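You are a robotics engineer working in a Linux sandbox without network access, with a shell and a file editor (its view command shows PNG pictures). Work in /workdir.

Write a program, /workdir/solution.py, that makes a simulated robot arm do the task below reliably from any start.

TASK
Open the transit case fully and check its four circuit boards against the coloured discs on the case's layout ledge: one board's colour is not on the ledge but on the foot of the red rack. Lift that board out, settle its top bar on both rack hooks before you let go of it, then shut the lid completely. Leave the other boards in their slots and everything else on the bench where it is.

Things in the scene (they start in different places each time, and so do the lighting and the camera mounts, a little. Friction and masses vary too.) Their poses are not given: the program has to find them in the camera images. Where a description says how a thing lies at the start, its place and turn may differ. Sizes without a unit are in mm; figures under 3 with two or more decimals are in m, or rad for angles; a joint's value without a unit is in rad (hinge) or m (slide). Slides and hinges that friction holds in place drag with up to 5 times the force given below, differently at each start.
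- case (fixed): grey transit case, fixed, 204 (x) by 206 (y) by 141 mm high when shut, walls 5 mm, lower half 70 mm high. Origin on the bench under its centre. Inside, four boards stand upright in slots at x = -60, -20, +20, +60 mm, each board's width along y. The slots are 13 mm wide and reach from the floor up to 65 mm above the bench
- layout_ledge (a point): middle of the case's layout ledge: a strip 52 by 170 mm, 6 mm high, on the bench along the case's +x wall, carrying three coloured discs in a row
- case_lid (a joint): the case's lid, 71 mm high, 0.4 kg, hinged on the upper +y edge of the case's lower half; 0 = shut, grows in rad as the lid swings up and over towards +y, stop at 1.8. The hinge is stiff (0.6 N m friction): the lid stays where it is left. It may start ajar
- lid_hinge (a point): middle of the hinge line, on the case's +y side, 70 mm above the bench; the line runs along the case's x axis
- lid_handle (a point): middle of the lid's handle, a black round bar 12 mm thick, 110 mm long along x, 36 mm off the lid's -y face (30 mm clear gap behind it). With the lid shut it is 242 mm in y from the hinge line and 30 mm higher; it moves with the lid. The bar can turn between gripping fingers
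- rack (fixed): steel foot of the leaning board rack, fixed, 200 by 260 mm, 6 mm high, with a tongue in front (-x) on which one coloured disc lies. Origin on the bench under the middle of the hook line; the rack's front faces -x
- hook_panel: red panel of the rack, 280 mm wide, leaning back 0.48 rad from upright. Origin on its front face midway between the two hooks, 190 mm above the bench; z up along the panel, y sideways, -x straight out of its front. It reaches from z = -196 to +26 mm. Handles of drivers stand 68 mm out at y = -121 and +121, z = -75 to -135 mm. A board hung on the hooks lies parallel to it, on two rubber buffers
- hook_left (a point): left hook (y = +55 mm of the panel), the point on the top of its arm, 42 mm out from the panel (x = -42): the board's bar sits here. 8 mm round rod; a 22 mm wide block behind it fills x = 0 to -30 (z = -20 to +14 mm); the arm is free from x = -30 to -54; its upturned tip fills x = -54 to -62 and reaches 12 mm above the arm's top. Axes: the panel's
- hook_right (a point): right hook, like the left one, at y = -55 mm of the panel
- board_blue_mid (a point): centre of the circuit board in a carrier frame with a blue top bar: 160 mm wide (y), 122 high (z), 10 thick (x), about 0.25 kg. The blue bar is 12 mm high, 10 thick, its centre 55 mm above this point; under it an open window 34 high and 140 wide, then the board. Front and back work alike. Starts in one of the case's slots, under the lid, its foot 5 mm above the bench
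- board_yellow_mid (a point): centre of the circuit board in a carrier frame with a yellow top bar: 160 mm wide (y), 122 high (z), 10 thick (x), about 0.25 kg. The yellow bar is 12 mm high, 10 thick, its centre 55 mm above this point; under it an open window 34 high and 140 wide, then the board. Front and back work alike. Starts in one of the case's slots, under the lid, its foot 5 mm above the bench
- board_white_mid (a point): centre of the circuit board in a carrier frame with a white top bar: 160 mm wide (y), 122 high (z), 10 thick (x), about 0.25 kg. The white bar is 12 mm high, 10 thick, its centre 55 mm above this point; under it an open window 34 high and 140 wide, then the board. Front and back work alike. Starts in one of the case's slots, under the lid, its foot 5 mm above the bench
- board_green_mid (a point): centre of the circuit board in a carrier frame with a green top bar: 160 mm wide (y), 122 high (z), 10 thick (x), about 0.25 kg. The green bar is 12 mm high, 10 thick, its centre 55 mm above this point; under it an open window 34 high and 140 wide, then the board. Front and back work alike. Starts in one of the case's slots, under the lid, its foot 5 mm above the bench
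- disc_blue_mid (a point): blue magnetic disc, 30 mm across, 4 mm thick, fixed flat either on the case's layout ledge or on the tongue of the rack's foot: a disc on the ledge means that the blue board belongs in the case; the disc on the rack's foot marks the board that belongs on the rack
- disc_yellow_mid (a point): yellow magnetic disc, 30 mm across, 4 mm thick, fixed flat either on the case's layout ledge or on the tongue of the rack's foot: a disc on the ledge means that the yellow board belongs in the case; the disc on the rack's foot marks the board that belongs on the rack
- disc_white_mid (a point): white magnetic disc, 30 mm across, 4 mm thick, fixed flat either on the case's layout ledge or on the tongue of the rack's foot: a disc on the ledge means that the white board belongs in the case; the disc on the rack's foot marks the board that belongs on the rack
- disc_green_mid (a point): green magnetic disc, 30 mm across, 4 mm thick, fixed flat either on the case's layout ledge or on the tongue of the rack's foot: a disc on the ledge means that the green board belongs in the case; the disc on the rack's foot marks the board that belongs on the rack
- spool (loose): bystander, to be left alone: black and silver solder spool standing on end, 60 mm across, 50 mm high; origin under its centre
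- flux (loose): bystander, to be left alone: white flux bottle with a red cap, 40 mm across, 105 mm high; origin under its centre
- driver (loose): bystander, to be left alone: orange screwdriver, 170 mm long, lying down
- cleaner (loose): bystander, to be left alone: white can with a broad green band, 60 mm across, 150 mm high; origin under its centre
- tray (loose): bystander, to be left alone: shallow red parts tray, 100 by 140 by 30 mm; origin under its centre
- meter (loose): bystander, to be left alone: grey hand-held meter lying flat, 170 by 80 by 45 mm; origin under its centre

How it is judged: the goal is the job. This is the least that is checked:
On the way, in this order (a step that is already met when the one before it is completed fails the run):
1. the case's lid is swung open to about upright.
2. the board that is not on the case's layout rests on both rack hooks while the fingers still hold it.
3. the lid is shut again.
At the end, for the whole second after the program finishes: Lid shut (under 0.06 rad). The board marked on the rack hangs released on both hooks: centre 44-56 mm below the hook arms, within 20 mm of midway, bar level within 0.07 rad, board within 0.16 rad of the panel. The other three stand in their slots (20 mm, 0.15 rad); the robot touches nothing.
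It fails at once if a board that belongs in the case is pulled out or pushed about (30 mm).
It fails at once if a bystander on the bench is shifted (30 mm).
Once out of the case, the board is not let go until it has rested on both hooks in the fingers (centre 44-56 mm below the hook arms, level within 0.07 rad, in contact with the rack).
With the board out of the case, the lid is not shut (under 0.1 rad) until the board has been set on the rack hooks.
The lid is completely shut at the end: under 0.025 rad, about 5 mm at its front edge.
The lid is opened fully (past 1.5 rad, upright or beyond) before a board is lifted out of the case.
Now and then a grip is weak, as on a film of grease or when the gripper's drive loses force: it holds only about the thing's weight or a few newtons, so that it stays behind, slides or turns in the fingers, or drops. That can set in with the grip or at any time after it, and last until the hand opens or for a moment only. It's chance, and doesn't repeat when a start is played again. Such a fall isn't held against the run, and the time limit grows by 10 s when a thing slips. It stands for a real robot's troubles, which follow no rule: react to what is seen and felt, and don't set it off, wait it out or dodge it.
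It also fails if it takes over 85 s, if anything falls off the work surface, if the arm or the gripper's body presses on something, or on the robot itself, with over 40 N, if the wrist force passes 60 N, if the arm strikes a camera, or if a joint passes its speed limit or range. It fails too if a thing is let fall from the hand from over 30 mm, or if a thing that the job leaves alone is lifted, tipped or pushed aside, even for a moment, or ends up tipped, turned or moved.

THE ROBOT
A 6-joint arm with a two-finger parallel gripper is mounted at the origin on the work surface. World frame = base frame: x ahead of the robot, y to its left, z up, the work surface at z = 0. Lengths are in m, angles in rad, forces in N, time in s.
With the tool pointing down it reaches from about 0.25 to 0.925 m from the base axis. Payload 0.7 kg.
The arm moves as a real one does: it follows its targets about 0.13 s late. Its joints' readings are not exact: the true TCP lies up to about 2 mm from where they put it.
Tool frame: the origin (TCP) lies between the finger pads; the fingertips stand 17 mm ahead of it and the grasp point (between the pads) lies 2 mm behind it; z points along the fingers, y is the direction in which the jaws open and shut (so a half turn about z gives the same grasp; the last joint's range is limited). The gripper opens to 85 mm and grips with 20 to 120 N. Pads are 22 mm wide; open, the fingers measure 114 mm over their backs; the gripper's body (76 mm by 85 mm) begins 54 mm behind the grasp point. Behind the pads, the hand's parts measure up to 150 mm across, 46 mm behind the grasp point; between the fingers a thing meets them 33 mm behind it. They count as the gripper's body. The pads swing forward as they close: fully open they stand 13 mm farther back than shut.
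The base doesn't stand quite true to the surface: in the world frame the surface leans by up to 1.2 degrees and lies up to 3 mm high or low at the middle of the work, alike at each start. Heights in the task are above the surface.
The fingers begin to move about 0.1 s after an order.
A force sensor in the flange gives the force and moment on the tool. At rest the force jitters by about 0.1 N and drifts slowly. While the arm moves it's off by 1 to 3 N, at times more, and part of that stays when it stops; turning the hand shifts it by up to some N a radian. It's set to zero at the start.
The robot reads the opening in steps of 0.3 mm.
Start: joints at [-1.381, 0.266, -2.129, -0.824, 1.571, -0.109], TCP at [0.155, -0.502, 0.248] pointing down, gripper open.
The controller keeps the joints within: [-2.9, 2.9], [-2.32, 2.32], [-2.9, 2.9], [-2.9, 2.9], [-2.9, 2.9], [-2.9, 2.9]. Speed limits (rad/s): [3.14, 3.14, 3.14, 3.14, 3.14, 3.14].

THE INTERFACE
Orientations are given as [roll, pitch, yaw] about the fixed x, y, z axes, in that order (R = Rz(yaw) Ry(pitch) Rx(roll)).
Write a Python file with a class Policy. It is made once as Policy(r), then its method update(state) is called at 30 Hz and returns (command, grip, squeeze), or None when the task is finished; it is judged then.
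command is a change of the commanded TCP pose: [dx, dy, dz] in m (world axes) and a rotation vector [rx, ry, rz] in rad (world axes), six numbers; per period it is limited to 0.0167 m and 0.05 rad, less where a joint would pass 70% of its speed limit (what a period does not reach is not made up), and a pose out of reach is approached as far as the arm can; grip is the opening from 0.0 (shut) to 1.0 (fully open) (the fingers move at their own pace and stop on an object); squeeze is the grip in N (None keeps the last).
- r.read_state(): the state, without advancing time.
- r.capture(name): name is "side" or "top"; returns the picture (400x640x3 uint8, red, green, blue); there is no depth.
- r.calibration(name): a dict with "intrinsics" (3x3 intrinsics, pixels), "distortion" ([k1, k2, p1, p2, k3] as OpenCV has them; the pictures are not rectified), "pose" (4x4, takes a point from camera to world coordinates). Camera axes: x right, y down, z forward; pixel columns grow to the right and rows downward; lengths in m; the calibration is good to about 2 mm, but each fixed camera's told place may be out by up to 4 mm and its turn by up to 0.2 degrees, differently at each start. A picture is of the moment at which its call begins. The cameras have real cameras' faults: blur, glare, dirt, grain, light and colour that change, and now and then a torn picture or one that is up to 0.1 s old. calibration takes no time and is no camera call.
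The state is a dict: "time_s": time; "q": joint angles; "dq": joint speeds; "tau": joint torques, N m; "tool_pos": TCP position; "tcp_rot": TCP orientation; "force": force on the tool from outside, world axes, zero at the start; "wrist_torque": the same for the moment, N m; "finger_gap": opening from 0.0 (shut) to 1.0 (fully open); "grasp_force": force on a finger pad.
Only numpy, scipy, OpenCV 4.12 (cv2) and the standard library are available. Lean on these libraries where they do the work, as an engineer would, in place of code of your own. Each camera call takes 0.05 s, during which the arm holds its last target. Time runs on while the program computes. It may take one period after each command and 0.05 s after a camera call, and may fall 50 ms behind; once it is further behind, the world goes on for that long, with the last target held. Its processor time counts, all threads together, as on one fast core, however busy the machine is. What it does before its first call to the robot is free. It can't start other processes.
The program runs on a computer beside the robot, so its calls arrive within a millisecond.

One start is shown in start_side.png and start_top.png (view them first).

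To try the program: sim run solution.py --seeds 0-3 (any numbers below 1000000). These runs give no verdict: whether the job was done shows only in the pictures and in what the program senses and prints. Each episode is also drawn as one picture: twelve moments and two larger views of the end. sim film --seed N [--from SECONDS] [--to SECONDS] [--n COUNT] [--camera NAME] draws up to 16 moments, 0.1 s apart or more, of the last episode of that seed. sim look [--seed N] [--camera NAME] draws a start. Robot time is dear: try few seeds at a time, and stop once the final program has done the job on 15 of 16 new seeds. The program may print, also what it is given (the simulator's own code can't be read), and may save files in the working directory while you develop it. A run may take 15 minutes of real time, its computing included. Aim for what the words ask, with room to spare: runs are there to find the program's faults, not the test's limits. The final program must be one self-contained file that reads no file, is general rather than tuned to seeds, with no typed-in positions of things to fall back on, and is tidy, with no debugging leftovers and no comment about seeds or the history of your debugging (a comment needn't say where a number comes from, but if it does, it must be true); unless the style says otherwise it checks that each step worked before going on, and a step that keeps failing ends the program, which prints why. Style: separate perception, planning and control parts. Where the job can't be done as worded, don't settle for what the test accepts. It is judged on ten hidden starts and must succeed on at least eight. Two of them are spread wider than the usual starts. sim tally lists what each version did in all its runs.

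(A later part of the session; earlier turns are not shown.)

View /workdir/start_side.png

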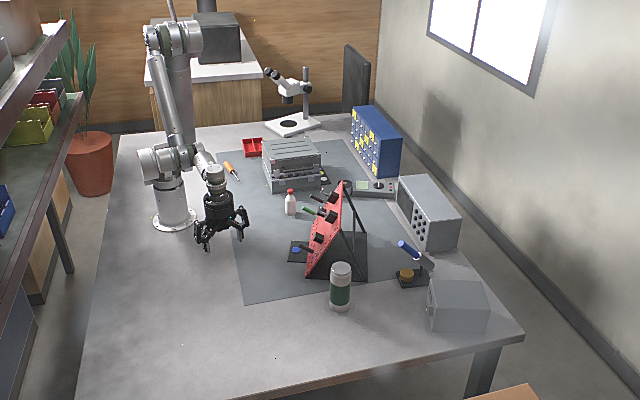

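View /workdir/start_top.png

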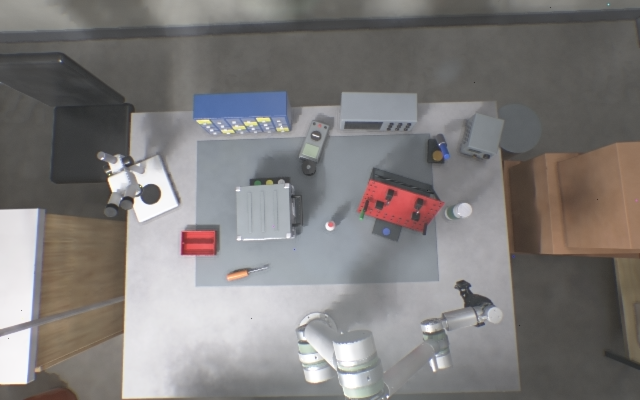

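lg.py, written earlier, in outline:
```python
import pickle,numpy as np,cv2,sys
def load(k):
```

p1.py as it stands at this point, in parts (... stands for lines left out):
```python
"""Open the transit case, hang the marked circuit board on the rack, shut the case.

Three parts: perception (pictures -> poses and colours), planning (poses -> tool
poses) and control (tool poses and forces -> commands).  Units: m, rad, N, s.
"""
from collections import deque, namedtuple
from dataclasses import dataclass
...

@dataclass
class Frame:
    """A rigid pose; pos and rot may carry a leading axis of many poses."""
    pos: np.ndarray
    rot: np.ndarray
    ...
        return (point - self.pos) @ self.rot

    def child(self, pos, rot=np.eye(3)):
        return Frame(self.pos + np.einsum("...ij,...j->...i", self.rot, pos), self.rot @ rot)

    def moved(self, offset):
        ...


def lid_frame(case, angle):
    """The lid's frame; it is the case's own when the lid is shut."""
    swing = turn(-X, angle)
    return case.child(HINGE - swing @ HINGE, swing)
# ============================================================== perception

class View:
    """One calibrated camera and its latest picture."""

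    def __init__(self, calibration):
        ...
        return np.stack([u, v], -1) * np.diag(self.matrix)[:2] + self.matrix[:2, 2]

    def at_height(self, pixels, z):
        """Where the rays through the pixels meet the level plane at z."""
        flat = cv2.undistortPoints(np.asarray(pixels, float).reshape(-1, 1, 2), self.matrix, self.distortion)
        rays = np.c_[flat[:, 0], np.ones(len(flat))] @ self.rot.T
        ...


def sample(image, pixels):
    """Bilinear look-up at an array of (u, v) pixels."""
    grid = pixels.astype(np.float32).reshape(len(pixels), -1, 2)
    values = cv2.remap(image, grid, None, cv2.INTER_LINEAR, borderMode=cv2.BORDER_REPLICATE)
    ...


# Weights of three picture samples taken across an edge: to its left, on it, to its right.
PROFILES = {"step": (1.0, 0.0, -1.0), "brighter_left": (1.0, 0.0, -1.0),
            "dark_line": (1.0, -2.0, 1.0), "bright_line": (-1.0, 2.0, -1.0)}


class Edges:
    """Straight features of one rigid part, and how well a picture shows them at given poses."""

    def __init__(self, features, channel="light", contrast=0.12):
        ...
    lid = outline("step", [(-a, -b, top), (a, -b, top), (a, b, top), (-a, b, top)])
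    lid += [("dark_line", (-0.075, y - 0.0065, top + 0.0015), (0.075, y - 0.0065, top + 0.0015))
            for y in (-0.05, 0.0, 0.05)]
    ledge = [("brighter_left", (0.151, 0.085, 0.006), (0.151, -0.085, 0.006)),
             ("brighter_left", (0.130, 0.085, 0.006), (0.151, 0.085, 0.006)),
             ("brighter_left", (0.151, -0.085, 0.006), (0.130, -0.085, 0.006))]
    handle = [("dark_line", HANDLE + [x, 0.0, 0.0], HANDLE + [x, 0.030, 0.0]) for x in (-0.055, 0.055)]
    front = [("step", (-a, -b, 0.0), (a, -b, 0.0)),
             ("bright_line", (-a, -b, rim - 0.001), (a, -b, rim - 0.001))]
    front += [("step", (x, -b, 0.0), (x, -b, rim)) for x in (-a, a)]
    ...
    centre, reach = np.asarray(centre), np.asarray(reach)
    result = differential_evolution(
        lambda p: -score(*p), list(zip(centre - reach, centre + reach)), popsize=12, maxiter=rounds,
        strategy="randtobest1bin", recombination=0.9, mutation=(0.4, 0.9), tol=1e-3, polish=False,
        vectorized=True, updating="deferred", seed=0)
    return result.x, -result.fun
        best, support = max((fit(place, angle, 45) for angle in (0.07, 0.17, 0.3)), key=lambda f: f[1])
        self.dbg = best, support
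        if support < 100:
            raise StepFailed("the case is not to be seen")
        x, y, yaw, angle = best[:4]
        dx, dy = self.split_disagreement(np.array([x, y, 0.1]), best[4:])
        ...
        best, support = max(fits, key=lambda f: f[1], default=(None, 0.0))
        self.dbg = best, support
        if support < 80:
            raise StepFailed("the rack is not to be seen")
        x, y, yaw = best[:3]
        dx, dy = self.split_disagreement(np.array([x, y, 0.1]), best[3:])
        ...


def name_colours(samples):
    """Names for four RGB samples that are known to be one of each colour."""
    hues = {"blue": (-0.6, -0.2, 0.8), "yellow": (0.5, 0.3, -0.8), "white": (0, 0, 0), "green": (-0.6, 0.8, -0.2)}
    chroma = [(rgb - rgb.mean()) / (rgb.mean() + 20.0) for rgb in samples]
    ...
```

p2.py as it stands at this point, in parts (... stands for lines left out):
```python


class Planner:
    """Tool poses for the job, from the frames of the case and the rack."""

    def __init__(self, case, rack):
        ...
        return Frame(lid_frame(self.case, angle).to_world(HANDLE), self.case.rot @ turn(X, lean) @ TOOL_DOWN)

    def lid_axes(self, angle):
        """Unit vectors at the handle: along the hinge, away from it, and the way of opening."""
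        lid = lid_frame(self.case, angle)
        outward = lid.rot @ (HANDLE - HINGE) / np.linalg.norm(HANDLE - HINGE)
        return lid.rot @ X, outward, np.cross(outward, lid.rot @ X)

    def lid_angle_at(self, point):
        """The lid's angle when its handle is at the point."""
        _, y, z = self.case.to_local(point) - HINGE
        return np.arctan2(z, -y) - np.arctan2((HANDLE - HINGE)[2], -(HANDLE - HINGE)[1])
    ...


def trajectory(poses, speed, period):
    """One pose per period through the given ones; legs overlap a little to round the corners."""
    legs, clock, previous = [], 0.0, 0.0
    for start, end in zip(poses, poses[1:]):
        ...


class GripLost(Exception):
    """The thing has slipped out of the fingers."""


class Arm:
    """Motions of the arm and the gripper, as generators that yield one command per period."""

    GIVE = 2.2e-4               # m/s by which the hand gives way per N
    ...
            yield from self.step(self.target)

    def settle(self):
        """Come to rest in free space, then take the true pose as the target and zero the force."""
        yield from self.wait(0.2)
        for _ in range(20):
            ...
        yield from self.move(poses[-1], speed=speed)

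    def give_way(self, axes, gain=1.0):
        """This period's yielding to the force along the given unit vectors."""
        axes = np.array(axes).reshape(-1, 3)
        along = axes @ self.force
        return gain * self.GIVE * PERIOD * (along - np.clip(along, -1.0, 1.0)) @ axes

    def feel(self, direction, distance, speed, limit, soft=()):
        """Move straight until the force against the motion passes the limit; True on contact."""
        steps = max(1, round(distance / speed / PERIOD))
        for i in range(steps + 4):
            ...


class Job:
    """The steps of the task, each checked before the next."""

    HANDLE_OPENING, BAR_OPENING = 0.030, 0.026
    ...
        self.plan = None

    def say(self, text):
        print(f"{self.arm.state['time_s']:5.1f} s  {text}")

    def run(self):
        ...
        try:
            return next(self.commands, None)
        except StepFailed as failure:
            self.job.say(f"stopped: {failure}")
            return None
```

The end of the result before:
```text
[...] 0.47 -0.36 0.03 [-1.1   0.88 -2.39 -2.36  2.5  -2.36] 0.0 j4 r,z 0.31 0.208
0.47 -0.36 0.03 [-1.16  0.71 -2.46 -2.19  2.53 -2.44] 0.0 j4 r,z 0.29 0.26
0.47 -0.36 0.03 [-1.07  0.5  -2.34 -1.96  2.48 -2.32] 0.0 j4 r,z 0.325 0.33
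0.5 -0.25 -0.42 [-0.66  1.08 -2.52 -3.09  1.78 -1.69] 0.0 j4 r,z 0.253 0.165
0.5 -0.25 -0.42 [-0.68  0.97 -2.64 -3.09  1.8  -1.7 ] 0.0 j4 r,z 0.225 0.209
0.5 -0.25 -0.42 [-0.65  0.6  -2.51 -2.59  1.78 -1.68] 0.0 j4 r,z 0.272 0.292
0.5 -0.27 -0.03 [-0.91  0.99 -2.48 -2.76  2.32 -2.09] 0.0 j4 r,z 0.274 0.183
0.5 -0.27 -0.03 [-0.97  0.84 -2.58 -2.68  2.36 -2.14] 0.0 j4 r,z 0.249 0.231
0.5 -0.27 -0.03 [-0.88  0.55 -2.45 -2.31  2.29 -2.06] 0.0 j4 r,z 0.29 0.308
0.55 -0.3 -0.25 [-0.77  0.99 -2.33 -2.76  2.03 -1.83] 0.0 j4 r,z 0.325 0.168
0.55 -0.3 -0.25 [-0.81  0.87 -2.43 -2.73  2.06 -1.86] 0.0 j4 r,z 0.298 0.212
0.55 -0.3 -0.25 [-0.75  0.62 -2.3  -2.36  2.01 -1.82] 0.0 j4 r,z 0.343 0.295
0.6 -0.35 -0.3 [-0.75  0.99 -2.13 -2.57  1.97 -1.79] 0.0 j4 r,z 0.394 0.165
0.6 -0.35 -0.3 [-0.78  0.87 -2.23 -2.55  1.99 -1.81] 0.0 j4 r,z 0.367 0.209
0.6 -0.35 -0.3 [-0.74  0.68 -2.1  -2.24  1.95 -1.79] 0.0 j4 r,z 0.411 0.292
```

```bash
cd /workdir; cat > solution.py <<'E'
"""Open the transit case, hang the marked circuit board on the rack, shut the case.

Three parts: perception (pictures -> poses and colours), planning (poses -> tool
poses) and control (tool poses and forces -> commands).  Units: m, rad, N, s.
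"""
from collections import namedtuple
from dataclasses import dataclass
from itertools import permutations

import cv2
import numpy as np
from scipy.optimize import differential_evolution
from scipy.spatial.transform import Rotation

cv2.setNumThreads(1)

X, Y, Z = np.eye(3)

# Sizes of the things, each in its own frame.  A board's frame is at the middle
# of its bar, x through the board, z towards the top.
CASE_HALF_X, CASE_HALF_Y, CASE_RIM_Z, LID_TOP_Z = 0.102, 0.103, 0.070, 0.141
HINGE = np.array([0.0, CASE_HALF_Y, CASE_RIM_Z])
HANDLE = HINGE + [0.0, -0.242, 0.030]
HANDLE_THICK, BAR_THICK, BAR_HIGH = 0.012, 0.010, 0.012
SLOTS_X, SLOT_BAR_Z = (-0.060, -0.020, 0.020, 0.060), 0.121
LEDGE_DISCS = np.array([[0.131, y, 0.010] for y in (-0.05, 0.0, 0.05)])
BAR_ABOVE_MIDDLE, BOARD_HALF_HIGH = 0.055, 0.061
PANEL_LEAN, PANEL_Z = 0.48, 0.190
PANEL_HALF_Y, PANEL_BOTTOM, PANEL_TOP, PANEL_THICK = 0.140, -0.196, 0.026, 0.006
RACK_DISC = np.array([-0.135, 0.0, 0.010])
HOOK_SEAT_X, HOOK_TIP_X, HUNG_BAR_Z = -0.042, -0.062, 0.006
BOTTLE_TOP_Z = 0.105
HUES = {"blue": (-0.6, -0.2, 0.8), "yellow": (0.5, 0.3, -0.8), "green": (-0.6, 0.8, -0.2), "white": (0, 0, 0)}

# Calibration of the cell, measured by touch: the bench top in the base frame, z = a x + b y + c.
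BENCH_PLANE = np.array([-0.0160, 0.0099, 0.0103])
BENCH_TILT = Rotation.from_rotvec([BENCH_PLANE[1], -BENCH_PLANE[0], 0.0]).as_matrix()


class StepFailed(Exception):
    """The job cannot go on; the message says why."""


class Setback(Exception):
    """One try at a step went wrong; the step may be tried again."""


def turn(axis, angle):
    """Rotation matrix (or matrices, for an array of angles) about an axis."""
    return Rotation.from_rotvec(np.multiply.outer(angle, axis)).as_matrix()


def vector(*components):
    return np.stack(np.broadcast_arrays(*components), -1).astype(float)


@dataclass
class Frame:
    """A rigid pose; pos and rot may carry a leading axis of many poses."""
    pos: np.ndarray
    rot: np.ndarray

    @staticmethod
    def on_bench(x, y, yaw):
        return Frame(vector(x, y, vector(x, y, 1.0) @ BENCH_PLANE), BENCH_TILT @ turn(Z, yaw))

    def to_world(self, points):
        origin = self.pos if np.ndim(points) == 1 else self.pos[..., None, :]
        return points @ np.swapaxes(self.rot, -1, -2) + origin

    def to_local(self, point):
        return (point - self.pos) @ self.rot

    def child(self, pos, rot=np.eye(3)):
        return Frame(self.pos + np.einsum("...ij,...j->...i", self.rot, pos), self.rot @ rot)

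    def relative_to(self, other):
        return Frame(other.to_local(self.pos), other.rot.T @ self.rot)

    def moved(self, offset):
        return Frame(self.pos + offset, self.rot)


ORIGIN = Frame(np.zeros(3), np.eye(3))


def lid_frame(case, angle):
    """The lid's frame; it is the case's own when the lid is shut."""
    swing = turn(-X, angle)
    return case.child(HINGE - swing @ HINGE, swing)


def panel_frame(rack):
    return rack.child(PANEL_Z * Z, turn(Y, PANEL_LEAN))


# ============================================================== perception

# A board that has been seen: its frame, and whether it is in the "case", on the "hooks" or "lying".
Board = namedtuple("Board", "frame place")


def sample(image, pixels):
    """Bilinear look-up at an array of (u, v) pixels."""
    grid = pixels.astype(np.float32).reshape(len(pixels), -1, 2)
    values = cv2.remap(image, grid, None, cv2.INTER_LINEAR, borderMode=cv2.BORDER_REPLICATE)
    return values.reshape(pixels.shape[:-1] + image.shape[2:])


class View:
    """One calibrated camera and its latest picture."""

    def __init__(self, calibration):
        self.matrix = np.array(calibration["intrinsics"], float)
        self.distortion = np.array(calibration["distortion"], float)
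        pose = np.array(calibration["pose"], float)
        self.pos, self.rot = pose[:3, 3], pose[:3, :3]
        self.rgb, self.channels = None, {}

    def set_pictures(self, pictures):
        """Merge a burst (the median removes grain and torn pictures) and even out its contrast."""
        self.rgb = np.median(np.array(pictures), axis=0).astype(np.float32)
        soft = cv2.GaussianBlur(self.rgb, (0, 0), 0.6)
        grey = soft.mean(axis=2)
        detail = grey - cv2.blur(grey, (21, 21))
        scale = 9.0 * cv2.blur(np.abs(detail), (61, 61)) + 25.0
        self.channels = {colour: soft @ np.float32(hue) / scale for colour, hue in HUES.items()}
        self.channels["white"] = detail / scale
        self.channels["red"] = np.maximum(soft[..., 0] - soft[..., 1:].max(axis=2), 0.0) / 255.0

    def project(self, points):
        p = (points - self.pos) @ self.rot
        x, y = p[..., 0] / p[..., 2], p[..., 1] / p[..., 2]
        k1, k2, p1, p2, k3 = self.distortion
        r2 = x * x + y * y
        radial = 1 + r2 * (k1 + r2 * (k2 + r2 * k3))
        u = x * radial + 2 * p1 * x * y + p2 * (r2 + 2 * x * x)
        v = y * radial + 2 * p2 * x * y + p1 * (r2 + 2 * y * y)
        return np.stack([u, v], -1) * np.diag(self.matrix)[:2] + self.matrix[:2, 2]

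    def at_height(self, pixels, z):
        """Where the rays through the pixels meet the level plane at z."""
        flat = cv2.undistortPoints(np.asarray(pixels, float).reshape(-1, 1, 2), self.matrix, self.distortion)
        rays = np.c_[flat[:, 0], np.ones(len(flat))] @ self.rot.T
        return self.pos + rays * ((z - self.pos[2]) / rays[:, 2:])

    def red_patches(self):
        """Outlines of the red (not orange) patches, largest first."""
        red, rgb = self.channels["red"], cv2.GaussianBlur(self.rgb, (0, 0), 1.0) / 255.0
        mask = (red > 0.35 * np.percentile(red, 99.7)) & (rgb[..., 1] - rgb[..., 2] < 0.3 * red + 0.03)
        contours = cv2.findContours(mask.astype(np.uint8), cv2.RETR_EXTERNAL, cv2.CHAIN_APPROX_NONE)[0]
        return sorted(contours, key=cv2.contourArea, reverse=True)


class Edges:
    """Straight features of one rigid part, and how well a picture shows them at given poses."""

    # Weights of three samples taken across a feature: to its left, on it, to its right.
    PROFILES = {"step": (1, 0, -1), "brighter_left": (1, 0, -1), "dark_line": (1, -2, 1), "bright_line": (-1, 2, -1)}

    def __init__(self, features, channel="white", contrast=0.12, spacing=1.1):
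        ends, kinds = [], []
        for kind, start, end in features:
            pieces = max(1, round(np.linalg.norm(np.subtract(end, start)) / 0.04))
            knots = np.linspace(start, end, pieces + 1)
            ends += zip(knots[:-1], knots[1:])
            kinds += [kind] * pieces
        self.ends = np.array(ends).reshape(-1, 3)
        self.profile = np.float32([self.PROFILES[kind] for kind in kinds])
        self.either_way = np.array([kind == "step" for kind in kinds])
        self.channel, self.contrast, self.spacing = channel, contrast, spacing

    def score(self, view, frames, shift=0.0):
        """Length of feature (pixels) that the picture bears out, for each of the poses."""
        pixels = (view.project(frames.to_world(self.ends)) + shift).astype(np.float32)
        start, along = pixels[:, 0::2], pixels[:, 1::2] - pixels[:, 0::2]
        length = np.linalg.norm(along, axis=-1) + 1e-6
        left = self.spacing * along[..., ::-1] * np.float32([1, -1]) / length[..., None]
        points = start[:, :, None] + along[:, :, None] * np.float32([0.125, 0.375, 0.625, 0.875])[:, None]
        image = view.channels[self.channel]
        response = sum(weight * sample(image, points + side * left[:, :, None]).mean(axis=-1)
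                       for weight, side in zip(self.profile.T, (1, 0, -1)))
        response = np.where(self.either_way, np.abs(response), response)
        return (length * response / (np.abs(response) + self.contrast)).sum(axis=1)


def outline(kind, corners):
    return [(kind, corners[i - 1], corners[i]) for i in range(len(corners))]


def case_edges():
    """What each camera sees of the nearly shut case: (lower half, lid)."""
    a, b, rim, top = CASE_HALF_X, CASE_HALF_Y, CASE_RIM_Z, LID_TOP_Z
    lid = outline("step", [(-a, -b, top), (a, -b, top), (a, b, top), (-a, b, top)])
    ribs = [("dark_line", (-0.075, y, top + 0.0015), (0.075, y, top + 0.0015)) for y in (-0.0565, -0.0065, 0.0435)]
    posts = [("dark_line", HANDLE + x * X, HANDLE + x * X + 0.030 * Y) for x in (-0.055, 0.055)]
    lid_corners = [("step", (x, -b, rim), (x, -b, top)) for x in (-a, a)]
    ledge = outline("brighter_left", [(x, y, 0.006) for x, y in
                                      ((0.130, 0.085), (0.151, 0.085), (0.151, -0.085), (0.130, -0.085))])[1:]
    front = [("step", (-a, -b, 0.0), (a, -b, 0.0)), ("bright_line", (-a, -b, rim - 0.001), (a, -b, rim - 0.001))]
    front += [("step", (x, -b, 0.0), (x, -b, rim)) for x in (-a, a)]
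    latches = [("step", (x, -b - 0.003, 0.040), (x, -b - 0.003, 0.060)) for x in (-0.072, -0.048, 0.048, 0.072)]
    return {"top": (Edges(ledge), Edges(lid + ribs + posts)),
            "side": (Edges(front + latches), Edges(lid + ribs + lid_corners))}


def raised_lid_edges():
    """What both cameras see of a raised lid: its front face and the handle."""
    a, b, rim, top = CASE_HALF_X, CASE_HALF_Y, CASE_RIM_Z, LID_TOP_Z
    face = outline("step", [(-a, -b, rim), (a, -b, rim), (a, -b, top), (-a, -b, top)])
    return Edges(face), Edges([("dark_line", HANDLE - 0.055 * X, HANDLE + 0.055 * X)], spacing=2.4)


def rack_edges():
    """What each camera sees of the rack: the red panel's outline and, from above, the dark foot."""
    w, low, high, back = PANEL_HALF_Y, PANEL_BOTTOM, PANEL_TOP, PANEL_THICK
    panel = panel_frame(ORIGIN)
    above = panel.to_world(np.array([(0, w, low), (0, -w, low), (back, -w, high), (back, w, high)]))
    beside = panel.to_world(np.array([(0, w, low), (back, -w, low), (back, -w, high), (back / 2, w, high)]))
    tongue = [(x, y, 0.006) for x, y in ((-0.100, 0.054), (-0.160, 0.054), (-0.160, -0.054), (-0.100, -0.054))]
    foot = [("step", (0.105, -0.12, 0.006), (0.105, 0.13, 0.006)), *outline("step", tongue)[1:]]
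    return {"top": (Edges(outline("brighter_left", above), "red", 0.15), Edges(foot)),
            "side": (Edges(outline("brighter_left", beside), "red", 0.15),)}


def board_edges(colour):
    """A board: the light carrier frame, the top edge of the dark circuit, the coloured bar."""
    carrier = outline("bright_line", [(0, y, z) for y, z in
                                      ((0.075, -0.006), (0.075, -0.111), (-0.075, -0.111), (-0.075, -0.006))])[1:]
    return (Edges(carrier, contrast=0.3, spacing=2.4),
            Edges([("step", (0, -0.065, -0.040), (0, 0.065, -0.040))], contrast=0.2),
            Edges([("bright_line", -0.078 * Y, 0.078 * Y)], colour, contrast=0.3, spacing=2.8))


def maximise(score, centre, reach, rounds):
    """Best parameters in a box, and their score; score takes one array of trial values per parameter."""
    centre, reach = np.asarray(centre), np.asarray(reach)
    result = differential_evolution(
        lambda p: -score(*p), list(zip(centre - reach, centre + reach)), popsize=12, maxiter=rounds,
        strategy="randtobest1bin", recombination=0.9, mutation=(0.4, 0.9), tol=1e-3, polish=False,
        vectorized=True, updating="deferred", seed=0)
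    return result.x, -result.fun


def best_of(fits):
    return max(fits, key=lambda fit: fit[1], default=(None, 0.0))


def name_colours(samples):
    """Names for four RGB samples that are known to be one of each colour."""
    chroma = [(rgb - rgb.mean()) / (rgb.mean() + 20.0) for rgb in samples]
    return max(permutations(HUES), key=lambda names: sum(c @ HUES[n] for c, n in zip(chroma, names)))


class Perception:
    """Finds the rack, the case, its lid and the boards by fitting their edges to both cameras.

    The cameras' told poses disagree by a few pixels.  The first fits measure that, and
    the shift that each camera needs near the case and near the rack is kept for later ones.
    """

    SHIFT_LIMIT, SHIFT_COST = 5.5, 0.6      # pixels; score per square pixel
    SIDE_WEIGHT = 0.6                       # trust in the side camera, which is farther off

    def __init__(self, robot):
        self.robot = robot
        self.views = {name: View(robot.calibration(name)) for name in ("top", "side")}
        self.top, self.side = self.views["top"], self.views["side"]
        self.case_edges, self.raised_lid_edges, self.rack_edges = case_edges(), raised_lid_edges(), rack_edges()
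        self.case = self.rack = self.case_shifts = self.rack_shifts = None
        self.colour = self.board_edges = self.slot = self.slot_support = self.tidy_bench = None

    def look(self, count=5):
        bursts = [[self.robot.capture(name) for name in self.views] for _ in range(count)]
        for view, pictures in zip(self.views.values(), zip(*bursts)):
            view.set_pictures(pictures)

    def support(self, parts, frames, shifts):
        return sum(edges.score(view, frames, shifts[name]) for name, view in self.views.items() for edges in parts)

    def reconcile(self, x, y, yaw, shift):
        """From the top camera's fit and the side camera's shift, one frame and a shift for each camera."""
        point = np.array([x, y, 0.1])
        top, side = ((view.project(point + 0.001 * np.eye(3)[:2]) - view.project(point)).T / 0.001
                     for view in (self.top, self.side))
        move = np.linalg.lstsq(np.vstack([top, self.SIDE_WEIGHT * side]),
                               np.r_[0.0, 0.0, self.SIDE_WEIGHT * shift], rcond=None)[0]
        return Frame.on_bench(x + move[0], y + move[1], yaw), {"top": -top @ move, "side": shift - side @ move}

    # ---- rack and bottle

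    def find_rack(self):
        def score(x, y, yaw, du, dv):
            rack, shifts = Frame.on_bench(x, y, yaw), {"top": 0.0, "side": vector(du, dv)[:, None]}
            return sum(edges.score(view, rack, shifts[name]) for name, view in self.views.items()
                       for edges in self.rack_edges[name]) - self.SHIFT_COST * (du**2 + dv**2)

        middle = panel_frame(ORIGIN).to_world((PANEL_TOP + PANEL_BOTTOM) / 2 * Z)
        fits = []
        for patch in self.top.red_patches()[:3]:
            centre, size, degrees = cv2.minAreaRect(self.top.at_height(patch, middle[2])[:, :2].astype(np.float32))
            if 0.18 < max(size) < 0.45:
                yaw = (np.radians(degrees) + np.pi / 2 * (size[0] < size[1])) % np.pi - np.pi / 2
                x, y = centre - middle[0] * np.array([np.cos(yaw), np.sin(yaw)])
                fits += [maximise(score, [x, y, yaw, 0, 0], [reach, reach, 6 * reach, *[self.SHIFT_LIMIT] * 2], 60)
                         for reach in (0.015, 0.03, 0.05)]
        best, support = best_of(fits)
        if support < 150:
            raise Setback("the rack is not to be seen")
        self.rack, self.rack_shifts = self.reconcile(*best[:3], best[3:])
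        return self.rack

    def find_bottles(self):
        """Tops of whatever may be the flux bottle, known by its small red cap."""
        return [self.top.at_height([patch[:, 0].mean(axis=0)], BOTTLE_TOP_Z)[0]
                for patch in self.top.red_patches() if 5 < cv2.contourArea(patch) < 50]

    # ---- case and lid

    def case_candidates(self, count=6):
        """Places (x, y, yaw) where the top picture shows a ribbed square beside a dark ledge."""
        cell = 0.004
        steps = np.arange(-170, 171) * cell
        middle = self.top.at_height([self.top.matrix[:2, 2]], 0.0)[0]

        def strength(image, kernel, along, contrast, signed=False):
            response = cv2.blur(cv2.filter2D(image, -1, np.float32(kernel)), along)
            response = np.maximum(response, 0) if signed else np.abs(response)
            return cv2.dilate(response / (response + contrast), np.ones((3, 3)))

        def gathered(image, columns, rows):
            return sum(np.roll(image, (-round(y / cell), -round(x / cell)), (0, 1)) for x in columns for y in rows)

        spread, found = (-0.08, -0.04, 0.0, 0.04, 0.08), []
        for yaw in np.arange(-0.72, 0.73, 0.08):
            points = vector(steps, steps[:, None], 0.0) @ turn(Z, yaw).T + middle
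            lid, bench = (sample(self.top.channels["white"], self.top.project(points + z * Z))
                          for z in (LID_TOP_Z + 0.015, 0.01))
            total = (gathered(strength(lid, [[1, 0, -1]], (1, 9), 0.1), (-0.1, 0.1), spread)
                     + gathered(strength(lid, [[1], [0], [-1]], (9, 1), 0.1), spread, (-0.1, 0.1))
                     + gathered(strength(lid, [[1], [-2], [1]], (9, 1), 0.03, signed=True),
                                (-0.056, -0.02, 0.02, 0.056), (-0.056, -0.008, 0.044))
                     + 2 * gathered(strength(bench, [[-1, 0, 1]], (1, 9), 0.2, signed=True),
                                    (0.152,), (-0.072, -0.032, 0.012, 0.052)))
            from_base, from_rack = (np.linalg.norm((points - p)[..., :2], axis=-1) for p in (0.0, self.rack.pos))
            peaks = (total == cv2.dilate(total, np.ones((15, 15)))) & (abs(from_base - 0.55) < 0.3) & (from_rack > 0.25)
            found += [(value, *point[:2], yaw) for value, point in zip(total[peaks], points[peaks])]
        chosen = []
        for _, *place in sorted(found, reverse=True):
            if all(np.hypot(place[0] - other[0], place[1] - other[1]) > 0.03 for other in chosen):
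                chosen.append(place)
                if len(chosen) == count:
                    break
        return chosen

    def find_case(self):
        """The frame of the nearly shut case, and the angle of its lid."""
        def score(x, y, yaw, angle, du, dv):
            case, shifts = Frame.on_bench(x, y, yaw), {"top": 0.0, "side": vector(du, dv)[:, None]}
            parts = (case, lid_frame(case, angle))
            return sum(edges.score(view, part, shifts[name]) for name, view in self.views.items()
                       for edges, part in zip(self.case_edges[name], parts)) - self.SHIFT_COST * (du**2 + dv**2)

        def fit(place, angle, rounds, aside=0.0):
            x, y, yaw = place
            aside -= 0.105 * angle          # the lid's top moves towards the hinge as it opens
            centre = [x - aside * np.sin(yaw), y + aside * np.cos(yaw), yaw, angle, 0, 0]
            return maximise(score, centre, [0.014, 0.02, 0.09, 0.1, self.SHIFT_LIMIT, self.SHIFT_LIMIT], rounds)

        place = max(self.case_candidates(), key=lambda place: fit(place, 0.12, 20)[1])
        fits = [fit(place, angle, 45) for angle in (0.05, 0.12, 0.2, 0.33)]
        fits += [fit(place, 0.12, 35, aside) for aside in (-0.05, 0.05)]    # in case the ribs matched one out
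        best, support = best_of(fits)
        if support < 200:
            raise Setback("the case is not to be seen")
        self.case, self.case_shifts = self.reconcile(*best[:3], best[4:])
        return self.case, max(best[3], 0.0)

    def find_lid_angle(self, guess):
        angles = np.clip(guess + np.arange(-0.35, 0.35, 0.004), -0.03, 1.83)
        lids = lid_frame(self.case, angles)
        if guess < 0.45:
            scores = sum(self.case_edges[name][1].score(view, lids, self.case_shifts[name])
                         for name, view in self.views.items())
        else:
            scores = self.support(self.raised_lid_edges, lids, self.case_shifts)
        return max(angles[np.argmax(scores)], 0.0)

    # ---- boards

    def find_marked_board(self):
        """The board whose colour is on the rack's foot and not on the ledge; the case must be open."""
        def colour_at(frame, points, shifts):
            return sample(self.top.rgb, self.top.project(frame.to_world(points)) + shifts["top"]).mean(axis=0)

        spot = 0.005 * np.array([0 * X, X, -X, Y, -Y])
        discs = [colour_at(self.rack, RACK_DISC + spot, self.rack_shifts)]
        discs += [colour_at(self.case, disc + spot, self.case_shifts) for disc in LEDGE_DISCS]
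        self.colour = name_colours(discs)[0]

        bars, along = [], np.linspace(-0.06, 0.06, 25)
        for slot in SLOTS_X:
            lines = [(x, colour_at(self.case, vector(x, along, SLOT_BAR_Z + BAR_HIGH / 2), self.case_shifts))
                     for x in slot + np.linspace(-0.004, 0.004, 17)]
            bars.append(max(lines, key=lambda line: line[1].max()))
        places, colours = zip(*bars)
        self.slot = self.case.child(vector(places[name_colours(colours).index(self.colour)], 0.0, SLOT_BAR_Z))
        self.board_edges = board_edges(self.colour)
        self.slot_support = self.bar_in_slot_support()
        if self.slot_support < 8:
            raise StepFailed(f"no {self.colour} board is to be seen in the case")
        self.tidy_bench = self.top.rgb
        return Board(self.slot, "case")

    def bar_in_slot_support(self):
        frames = self.slot.child(vector(np.linspace(-0.003, 0.003, 5), 0.0, 0.003))
        return self.support(self.board_edges[-1:], frames, self.case_shifts).max()

    def fit_board_near(self, frame, reach, shifts, rounds=40):
        """Fit the board within reach (x, y, z, roll, pitch) of a frame; returns the frame and its support."""
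        def pose(x, y, z, roll, pitch):
            return frame.child(vector(x, y, z), turn(Y, pitch) @ turn(X, roll))

        best, support = maximise(lambda *p: self.support(self.board_edges, pose(*p), shifts), [0] * 5, reach, rounds)
        return pose(*best), support

    def find_board_in_hand(self, expected):
        """The held board's frame: the expected one unless it has plainly slid or turned in the fingers."""
        _, unmoved = self.fit_board_near(expected, [0.006, 0.005, 0.005, 0.04, 0.04], self.rack_shifts, 20)
        frame, support = best_of(self.fit_board_near(expected.child(drop * -Z, turn(X, roll)),
                                                     [0.006, 0.02, 0.015, 0.2, 0.04], self.rack_shifts, 25)
                                 for drop, roll in ((0.008, 0.0), (0.005, -0.3), (0.005, 0.3)))
        return frame if support > 1.15 * unmoved + 5 else expected

    def find_hung_board(self):
        """The board if it hangs level on the hooks, otherwise None."""
        panel = panel_frame(self.rack)
        frame, support = self.fit_board_near(panel.child(vector(HOOK_SEAT_X, 0.0, HUNG_BAR_Z)),
                                             [0.01, 0.02, 0.012, 0.15, 0.12], self.rack_shifts)
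        seen = frame.relative_to(panel)
        if support > 110 and abs(seen.pos[2] - HUNG_BAR_Z) < 0.008 and abs(seen.rot[2, 1]) < 0.07:
            return Board(frame, "hooks")
        return None

    def find_lying_board(self):
        """Fit the board, flat or propped up on one edge, where the bench looks most changed."""
        def pose(x, y, yaw, tilt, lift):
            height = BOARD_HALF_HIGH * np.abs(np.sin(tilt)) + BAR_THICK / 2 * np.cos(tilt) + lift
            middle = Frame.on_bench(x, y, yaw).child(vector(0.0, 0.0, height), turn(Y, np.pi / 2 - tilt))
            return middle.child(BAR_ABOVE_MIDDLE * Z)

        def score(*parameters):
            return self.support(self.board_edges, pose(*parameters), self.rack_shifts)

        ratio = np.log(cv2.GaussianBlur(self.top.rgb, (0, 0), 1) + 20) - np.log(
            cv2.GaussianBlur(self.tidy_bench, (0, 0), 1) + 20)
        change = np.clip(np.abs(ratio - cv2.blur(ratio, (41, 41))).max(axis=2) - 0.06, 0.0, 0.2)
        a, b = CASE_HALF_X, CASE_HALF_Y
        inside = self.top.project(self.case.to_world(vector([-a, a, a, -a], [-b, -b, b, b], SLOT_BAR_Z)))
        cv2.fillConvexPoly(change, inside.round().astype(np.int32), 0.0)
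        x, y, _ = self.top.at_height([cv2.minMaxLoc(cv2.GaussianBlur(change, (0, 0), 16))[3]], 0.02)[0]
        starts = [([x, y, yaw, tilt, 0.003], [0.04, 0.04, 0.45, reach, 0.005])
                  for yaw in np.arange(8) * np.pi / 4 for tilt, reach in ((0.0, 0.15), (0.75, 0.45))]
        best, _ = best_of(maximise(score, centre, reach, 30) for centre, reach in starts)
        best, support = maximise(score, best, [0.01, 0.01, 0.1, 0.15, 0.005], 50)
        return Board(pose(*best), "lying") if support > 130 else None

    def find_board_again(self):
        """Where the board is after it has left the fingers."""
        if self.bar_in_slot_support() > 0.7 * self.slot_support:
            return Board(self.slot, "case")
        board = self.find_hung_board() or self.find_lying_board()
        if board is None:
            frame, support = self.fit_board_near(self.slot.moved(0.035 * Z), [0.03, 0.02, 0.04, 0.3, 0.4],
                                                 self.case_shifts, 80)
            if support < 110:
                raise StepFailed("the board is lost from sight")
            board = Board(frame, "case")
        return board


# ================================================================ planning

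TOOL_DOWN = np.diag([1.0, -1.0, -1.0])                  # jaws along y
HALF_TURN = turn(Z, np.pi)
TRAVEL_Z = 0.37
LID_OPEN = 1.74
THREADING_Z = 0.025             # height of the bar at which the hooks are midway in the window

# Where the tool is in the board's frame: down on the bar's edge, or through the window of a lying board.
EDGE_GRIP = Frame(-0.004 * Z, turn(Z, -np.pi / 2) @ TOOL_DOWN)
FACE_GRIP = Frame(-0.005 * X, np.column_stack([Y, Z, X]))

# A grasp: the tool's pose, the opening on the way in, the thickness and the squeeze of the thing, and
# how far short of the pose a touch may stop the hand without spoiling the grasp.
Grasp = namedtuple("Grasp", "pose opening thickness squeeze slack")


def backed_off(pose, distance):
    return pose.child(-distance * Z)


def at_travel_height(pose):
    return Frame(np.r_[pose.pos[:2], max(TRAVEL_Z, pose.pos[2])], pose.rot)


def heading(pose):
    return np.arctan2(pose.rot[1, 0], pose.rot[0, 0])


def rotation_between(start, end):
    return Rotation.from_matrix(end @ start.T).as_rotvec()


def ease(t):
    t = np.clip(t, 0.0, 1.0)
    return t * t * (3.0 - 2.0 * t)


def trajectory(poses, speed, period):
    """One pose per period through the given ones; legs overlap a little to round the corners."""
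    legs, clock, previous = [], 0.0, 0.0
    for start, end in zip(poses, poses[1:]):
        shift, spin = end.pos - start.pos, rotation_between(start.rot, end.rot)
        length = np.linalg.norm(shift)
        duration = max(1.5 * length / speed, 1.5 * np.linalg.norm(spin) / 1.2, np.sqrt(4 * length), period)
        clock -= 0.3 * min(duration, previous)
        legs.append((clock, duration, shift, spin))
        clock, previous = clock + duration, duration
    for t in np.arange(1, np.ceil(clock / period) + 1) * period:
        pos, rot = poses[0].pos, poses[0].rot
        for begin, duration, shift, spin in legs:
            share = ease((t - begin) / duration)
            pos, rot = pos + share * shift, turn(spin, share) @ rot
        yield Frame(pos, rot)


class Planner:
    """Tool poses for the job, from the frames of the case and the rack."""

    def __init__(self, case, rack, bottles):
        self.case, self.panel, self.bottles = case, panel_frame(rack), bottles
        between = (case.pos + rack.pos)[:2]
        self.lookout = Frame(np.r_[0.33 * between / np.linalg.norm(between), TRAVEL_Z], turn(Z, -0.8) @ TOOL_DOWN)

    def room_beside(self, pose):
        """How far the nearest bottle stands outside the outline of the hand."""
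        return min((max(abs(pose.to_local(top)[:2]) - [0.055, 0.085]) for top in self.bottles), default=1.0)

    def clear_of_bottles(self, pose, limit):
        """The pose, slid along the gripped bar if a bottle is close."""
        choices = [pose.child(slide * X) for slide in (0.0, -limit, limit)]
        return max(choices, key=lambda choice: min(self.room_beside(choice), 0.005))

    # ---- lid

    def on_handle(self, angle):
        """The hand leans away from the shut lid and stands upright over the open one."""
        lean = 0.49 * (1.0 - angle / LID_OPEN)
        return Frame(lid_frame(self.case, angle).to_world(HANDLE), self.case.rot @ turn(X, lean) @ TOOL_DOWN)

    def handle_grasp(self, angle):
        lowest = self.on_handle(0.0)
        slide = self.clear_of_bottles(lowest, 0.022).pos - lowest.pos
        return Grasp(self.on_handle(angle).moved(slide), 0.030, HANDLE_THICK, 45.0, 0.005)

    def lid_axes(self, angle):
        """Unit vectors at the handle: along the hinge, away from it, and the way of opening."""
        along, outward = lid_frame(self.case, angle).rot @ X, lid_frame(self.case, angle).rot @ (HANDLE - HINGE)
        outward /= np.linalg.norm(outward)
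        return np.array([along, outward, np.cross(outward, along)])

    def lid_angle_at(self, point):
        """The lid's angle when its handle is at the point."""
        _, y, z = self.case.to_local(point) - HINGE
        return np.arctan2(z, -y) - np.arctan2((HANDLE - HINGE)[2], -(HANDLE - HINGE)[1])

    # ---- board

    def board_grasp(self, board):
        if board.place != "lying":
            return Grasp(board.frame.child(EDGE_GRIP.pos, EDGE_GRIP.rot), 0.026, BAR_THICK, 70.0, 0.004)
        pose = self.clear_of_bottles(board.frame.child(FACE_GRIP.pos, FACE_GRIP.rot), 0.025)
        if self.room_beside(pose) < 0.0:
            raise StepFailed("the fallen board is too close to the bottle to be picked up")
        if pose.rot[:, 0] @ pose.pos < 0.0:                 # keeps the last joint mid-range
            pose = pose.child(0 * Z, HALF_TURN)
        return Grasp(pose, 0.030, BAR_HIGH, 110.0, 0.0115)

    def at_hooks(self, grip, x, z):
        """Tool pose that puts the middle of the bar at (x, 0, z) of the panel; grip is the tool in the board."""
        return self.panel.child(vector(x, 0.0, z)).child(grip.pos, grip.rot)

    def way_to_hooks(self, start, grip):
        """Up, across and down to just in front of the hook tips."""
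        front = self.at_hooks(grip, -0.11, THREADING_Z)
        way = [at_travel_height(start), at_travel_height(front), front,
               self.at_hooks(grip, HOOK_TIP_X - 0.016, THREADING_Z)]
        if abs(heading(front) - heading(start)) > 2.0:      # turn the way that the last joint allows
            halfway = turn(Z, (heading(front) + heading(start)) / 2) @ TOOL_DOWN
            way.insert(1, Frame((way[0].pos + way[1].pos) / 2, halfway))
        return way


# ================================================================= control

PERIOD = 1 / 30
FULL_OPENING = 0.085
SENSOR_TO_TCP = 0.18


class GripLost(Setback):
    """The thing has slipped out of the fingers."""


class Arm:
    """Motions of the arm and the gripper, as generators that yield one command per period."""

    GIVE = 2.2e-4               # m/s by which the hand gives way per N

    def __init__(self, state):
        self.sense(state)
        self.target = self.pose
        self.opening, self.squeeze, self.held_gap = FULL_OPENING, 20.0, None
        self.zero_force, self.zero_moment = np.zeros(3), np.zeros(3)

    def sense(self, state):
        self.state = state
        self.pose = Frame(np.array(state["tool_pos"]), Rotation.from_euler("xyz", state["tcp_rot"]).as_matrix())
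        self.gap = state["finger_gap"] * FULL_OPENING

    @property
    def force(self):
        return self.state["force"] - self.zero_force

    @property
    def moment(self):
        """The moment about the TCP."""
        return self.state["wrist_torque"] - self.zero_moment - np.cross(SENSOR_TO_TCP * self.pose.rot[:, 2], self.force)

    def step(self, goal):
        """One period towards the goal, watching that whatever is held stays held."""
        shift, spin = goal.pos - self.target.pos, rotation_between(self.target.rot, goal.rot)
        shift *= min(1.0, 0.016 / (np.linalg.norm(shift) + 1e-12))
        spin *= min(1.0, 0.048 / (np.linalg.norm(spin) + 1e-12))
        self.target = Frame(self.target.pos + shift, turn(spin, 1.0) @ self.target.rot)
        yield np.r_[shift, spin], self.opening / FULL_OPENING, self.squeeze
        if self.held_gap is not None and abs(self.gap - self.held_gap) > 0.005:
            self.held_gap = None
            raise GripLost("it slipped out of the fingers")

    def wait(self, seconds):
        for _ in range(round(seconds / PERIOD)):
            yield from self.step(self.target)

    def settle(self):
        """Come to rest in free space, then take the true pose as the target and zero the force."""
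        yield from self.wait(0.2)
        readings = []
        for _ in range(25):
            yield from self.step(self.target)
            readings.append((self.state["force"], self.state["wrist_torque"]))
            if len(readings) >= 3 and np.abs(self.state["dq"]).max() < 0.008:
                break
        self.target = self.pose
        self.zero_force, self.zero_moment = np.mean(readings[-3:], axis=0)

    def move(self, *poses, speed=0.4):
        for pose in trajectory([self.target, *poses], speed, PERIOD):
            if np.linalg.norm(self.force) > 45.0:
                raise StepFailed("the hand ran into something")
            yield from self.step(pose)

    def arrive(self, *poses, speed=0.4):
        """Move, and make up whatever the controller dropped on the way."""
        yield from self.move(*poses, speed=speed)
        for _ in range(3):
            yield from self.settle()
            miss = np.linalg.norm(self.pose.pos - poses[-1].pos)
            yield from self.move(poses[-1], speed=speed)
            if miss < 0.004:
                return
        raise StepFailed("a pose is out of the arm's reach")

    def give_way(self, axes, gain=1.0):
        """This period's yielding to the force along the given unit vectors."""
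        axes = np.reshape(axes, (-1, 3))
        along = axes @ self.force
        return gain * self.GIVE * PERIOD * (along - np.clip(along, -1.0, 1.0)) @ axes

    def feel(self, direction, distance, speed, limit, soft=()):
        """Move straight until the force against the motion passes the limit; True on contact."""
        steps = max(1, round(distance / speed / PERIOD))
        for i in range(steps + 4):
            if -self.force @ direction > limit:
                lead = (self.target.pos - self.pose.pos) @ direction
                yield from self.step(self.target.moved(-max(lead, 0.0) * direction))
                return True
            advance = direction * distance / steps * (i < steps)
            yield from self.step(self.target.moved(advance + self.give_way(soft)))
        return False

    def close_on(self, thickness, squeeze):
        """Close slowly, letting the hand centre itself, then grip; True if the thing is held."""
        jaws = self.target.rot[:, 1]
        self.squeeze = 20.0
        for _ in range(90):
            if abs(self.force @ jaws) < 7.0:
                if self.opening < thickness - 0.007:
                    break
                self.opening -= 0.001
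            yield from self.step(self.target.moved(self.give_way(jaws, 2.0)))
        self.opening, self.squeeze = 0.0, squeeze
        for _ in range(8):
            yield from self.step(self.target.moved(self.give_way(jaws)))
        if abs(self.gap - thickness + 0.001) < 0.004:
            self.held_gap = self.gap
        return self.held_gap is not None

    def release(self, opening):
        self.held_gap, self.opening, self.squeeze = None, opening, 20.0
        for _ in range(30):
            yield from self.step(self.target)
            if self.gap > opening - 0.002:
                break

    def take(self, grasp, via=()):
        """Approach and grip; if a fingertip lands on something, try a little to either side."""
        run_in = 0.032
        ahead, jaws = grasp.pose.rot[:, 2], grasp.pose.rot[:, 1]
        self.opening = grasp.opening
        for aside in (0.0, 0.006, -0.006):
            yield from self.arrive(*via, backed_off(grasp.pose, run_in).moved(aside * jaws))
            via = ()
            if (yield from self.feel(ahead, run_in, 0.02, 5.0, soft=jaws)):
                if (grasp.pose.pos - self.pose.pos) @ ahead > grasp.slack:
                    yield from self.move(backed_off(self.target, 0.008))
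                    continue
                yield from self.move(backed_off(self.target, 0.0018))
            if (yield from self.close_on(grasp.thickness, grasp.squeeze)):
                return
            raise Setback("the fingers closed on nothing")
        raise Setback("the way in is blocked")


class Job:
    """The steps of the task, each checked before the next."""

    TRIES = 3

    def __init__(self, robot):
        self.eyes, self.arm, self.plan = Perception(robot), Arm(robot.read_state()), None
        self.lid_angle = 0.0

    def say(self, text):
        print(f"{self.arm.state['time_s']:5.1f} s  {text}")

    def run(self):
        self.survey()
        yield from self.open_lid()
        board = self.eyes.find_marked_board()
        self.say(f"the {self.eyes.colour} board belongs on the rack")
        yield from self.hang_board(board)
        yield from self.shut_lid()

    def survey(self):
        for _ in range(self.TRIES):
            self.eyes.look()
            try:
                rack = self.eyes.find_rack()
                case, self.lid_angle = self.eyes.find_case()
            except Setback as setback:
                self.say(setback)
            else:
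                self.plan = Planner(case, rack, self.eyes.find_bottles())
                return
        raise StepFailed("the rack and the case could not be found")

    def withdraw_and_look(self):
        """Let go, back out along the fingers and take pictures with the arm out of the way."""
        arm = self.arm
        yield from arm.release(0.025)
        yield from arm.move(backed_off(arm.target, 0.035), speed=0.08)
        clear = backed_off(arm.target, 0.05)
        yield from arm.arrive(clear, at_travel_height(clear), self.plan.lookout)
        self.eyes.look(3)

    # ---- lid

    def open_lid(self):
        for attempt in range(self.TRIES):
            try:
                yield from self.take_handle([] if attempt else [self.plan.lookout])
                yield from self.swing_lid(LID_OPEN)
            except Setback as setback:
                self.say(f"opening the lid: {setback}")
            yield from self.withdraw_and_look()
            self.lid_angle = self.eyes.find_lid_angle(self.lid_angle)
            if self.lid_angle > 1.62:
                self.say(f"the lid is open ({self.lid_angle:.2f} rad)")
                return
        raise StepFailed("the lid would not open")

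    def shut_lid(self):
        arm = self.arm
        along, outward, opening = self.plan.lid_axes(0.0)
        for _ in range(self.TRIES):
            pressed = False
            try:
                yield from self.take_handle([])
                yield from self.swing_lid(min(self.lid_angle, 0.035))
                pressed = yield from arm.feel(-opening, 0.02, 0.008, 22.0, soft=[along, outward])
                pressed = pressed and self.plan.lid_angle_at(arm.pose.pos) < 0.035
            except Setback as setback:
                self.say(f"shutting the lid: {setback}")
            yield from self.withdraw_and_look()
            self.lid_angle = self.eyes.find_lid_angle(self.lid_angle)
            if self.lid_angle < (0.04 if pressed else 0.01):
                self.say(f"the lid is shut ({self.lid_angle:.3f} rad)")
                return
        raise StepFailed("the lid would not shut")

    def take_handle(self, via):
        grasp = self.plan.handle_grasp(self.lid_angle)
        yield from self.arm.take(grasp, [*via, backed_off(grasp.pose, 0.09)])

    def swing_lid(self, goal):
        """Take the handle round the hinge, giving way along the hinge and along the radius."""
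        arm, plan = self.arm, self.plan
        start = plan.lid_angle_at(arm.target.pos)
        stretch = plan.lid_axes(start)[:2] @ (arm.target.pos - plan.on_handle(start).pos)
        steps = round((0.6 + 2.1 * abs(goal - start)) / PERIOD)
        for i in range(1, steps + 5):
            if np.linalg.norm(arm.force) > 42.0:
                raise Setback("the lid resists")
            angle = start + (goal - start) * ease(i / steps)
            axes = plan.lid_axes(angle)[:2]
            stretch += axes @ arm.give_way(axes, 1.6)
            yield from arm.step(plan.on_handle(angle).moved(stretch @ axes))
            self.lid_angle = plan.lid_angle_at(arm.pose.pos)

    # ---- board

    def hang_board(self, board):
        for _ in range(self.TRIES + 1):
            seated = False
            try:
                grip = yield from self.take_board(board)
                if board.place != "hooks":
                    yield from self.thread_onto_hooks(grip)
                yield from self.seat_on_hooks()
                seated = True
            except Setback as setback:
                self.say(f"hanging the board: {setback}")
            yield from self.withdraw_and_look()
            board = self.eyes.find_board_again()
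            if seated and board.place == "hooks":
                self.say("the board hangs on both hooks")
                return
            self.say(f"the board is found again: {board.place}")
        raise StepFailed("the board could not be hung")

    def take_board(self, board):
        """Grip the bar and lift the board clear; returns the tool's pose in the board's frame."""
        arm, grasp = self.arm, self.plan.board_grasp(board)
        above = backed_off(grasp.pose, 0.10)
        yield from arm.take(grasp, [at_travel_height(above).moved(-0.06 * Z), above])
        grip = grasp.pose.relative_to(board.frame)
        if board.place == "lying":
            grip.pos[0] = board.frame.to_local(arm.pose.pos)[0]
        if board.place != "hooks":
            across, jaws, ahead = grasp.pose.rot.T
            if (yield from arm.feel(-ahead, 0.07, 0.06, 20.0, soft=[across, jaws])):
                raise Setback("it is stuck")
        return grip

    def thread_onto_hooks(self, grip):
        """Pass the window over the hook tips until the board meets the buffers, then centre over the arms."""
        arm, plan = self.arm, self.plan
        inward = plan.panel.rot[:, 0]
        yield from arm.arrive(*plan.way_to_hooks(arm.target, grip), speed=0.35)
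        self.eyes.look(2)
        held = ORIGIN.relative_to(grip)
        grip = arm.pose.relative_to(self.eyes.find_board_in_hand(arm.pose.child(held.pos, held.rot)))
        for rise in (0.0, 0.008, -0.008, 0.016):
            start = plan.at_hooks(grip, HOOK_TIP_X - 0.016, THREADING_Z + rise)
            yield from arm.arrive(start, speed=0.1)
            touched = yield from arm.feel(inward, 0.056, 0.018, 3.0)
            depth = (arm.pose.pos - start.pos) @ inward
            if touched and depth > 0.032:
                yield from arm.move(arm.target.moved(-0.0085 * inward))
                return
            self.say("the board did not pass over the hook tips")
            yield from arm.move(arm.target.moved(-depth * inward), speed=0.1)
        raise StepFailed("the board would not go onto the hooks")

    def seat_on_hooks(self):
        """Lower the bar onto the hooks and roll it until both bear the load."""
        arm = self.arm
        inward, sideways, up = self.plan.panel.rot.T
        if not (yield from arm.feel(-up, 0.032, 0.014, 5.0)):
            raise Setback("the hooks were not felt")
        steady = 0
        for _ in range(120):
            load, tipping = arm.force @ up, arm.moment @ inward
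            steady = steady + 1 if load > 5.0 and abs(tipping) < 0.025 * load else 0
            if steady == 10:
                return
            shift = arm.GIVE * PERIOD * (load - 9.0) * up + arm.give_way(sideways)
            yield from arm.step(Frame(arm.target.pos + shift, turn(inward, 0.08 * PERIOD * tipping) @ arm.target.rot))
        raise Setback("the hooks do not share the load")


class Policy:
    def __init__(self, r):
        self.job = Job(r)
        self.commands = self.job.run()

    def update(self, state):
        self.job.arm.sense(state)
        try:
            return next(self.commands, None)
        except StepFailed as failure:
            self.job.say(f"stopped: {failure}")
            return None
E
sed -i 's/a.zero,/a.zero_force,/' wrap.py
cat > o.py <<'E'
from lg import *
import solution as so,time
from solution import *
from multiprocessing import Pool
class R:
    def __init__(s,cal):s.cal=cal
    def calibration(s,n):return s.cal[n]
SUP=[]
_b=so.best_of
def bo(f):
    r=_b(f);SUP.append(round(r[1]));return r
so.best_of=bo
_f=Perception.fit_board_near
def fb(s,fr,*a,**k):
    r=_f(s,fr,*a,**k);d=r[0].relative_to(fr);SUP.append((round(r[1]),(d.pos*1e3).round().astype(int).tolist(),round(float(d.rot[2,1]),2)));return r
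Perception.fit_board_near=fb
def setp(p,c,f=lambda x,n:x):
    for n in c:p.views[n].set_pictures([f(i,n) for i in c[n]])
def job(k):
    SUP.clear();cal,S,C=load(k);C=list(C.values());p=Perception(R(cal));setp(p,C[0]);t=time.process_time()
    r=p.find_rack();c,a=p.find_case();o=f'{k} t{time.process_time()-t:.1f} {r.pos[:2]} {c.pos[:2]} a{a:.3f} {SUP} bottles{[c.to_local(b)[:2].round(2).tolist() for b in p.find_bottles()]}';SUP.clear()
    if len(C)>2:
        setp(p,C[1]);b=p.find_marked_board();o+=f'\n   open {p.find_lid_angle(1.74):.3f} {p.colour} {c.to_local(b.frame.pos)[0]:.4f} slot {p.slot_support:.0f} '
        p.find_hung_board();o+=f'empty {SUP[0][0]} ';SUP.clear()
        setp(p,C[-1]);t=time.process_time();b=p.find_board_again();o+=f' last: slot {p.bar_in_slot_support():.0f} {b.place} {SUP} t{time.process_time()-t:.1f}'
        if b.place=='hooks':o+=f' shut {p.find_lid_angle(0):.3f}'
        else:o+=f'{b.frame.pos} {b.frame.rot[:,2]}'
    elif len(C)==2:setp(p,C[1]);o+=f' lid {p.find_lid_angle(.9)} {p.find_lid_angle(.7)}'
    return o
if __name__=='__main__':
    for o in Pool(4).map(job,range(int(sys.argv[1]),int(sys.argv[2]))):print(o)
E
OPENBLAS_NUM_THREADS=1 python3 o.py 0 19
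```

```text
multiprocessing.pool.RemoteTraceback: 
"""
Traceback (most recent call last):
  File "/workdir/o.py", line 25, in job
    setp(p,C[-1]);t=time.process_time();b=p.find_board_again();o+=f' last: slot {p.bar_in_slot_support():.0f} {b.place} {SUP} t{time.process_time()-t:.1f}'
                                          ~~~~~~~~~~~~~~~~~~^^
  File "/workdir/solution.py", line 477, in find_board_again
    raise StepFailed("the board is lost from sight")
solution.StepFailed: the board is lost from sight
"""

The above exception was the direct cause of the following exception:

Traceback (most recent call last):
  File "/workdir/o.py", line 31, in <module>
    for o in Pool(4).map(job,range(int(sys.argv[1]),int(sys.argv[2]))):print(o)
             ~~~~~~~~~~~^^^^^^^^^^^^^^^^^^^^^^^^^^^^^^^^^^^^^^^^^^^^^^
solution.StepFailed: the board is lost from sight
```

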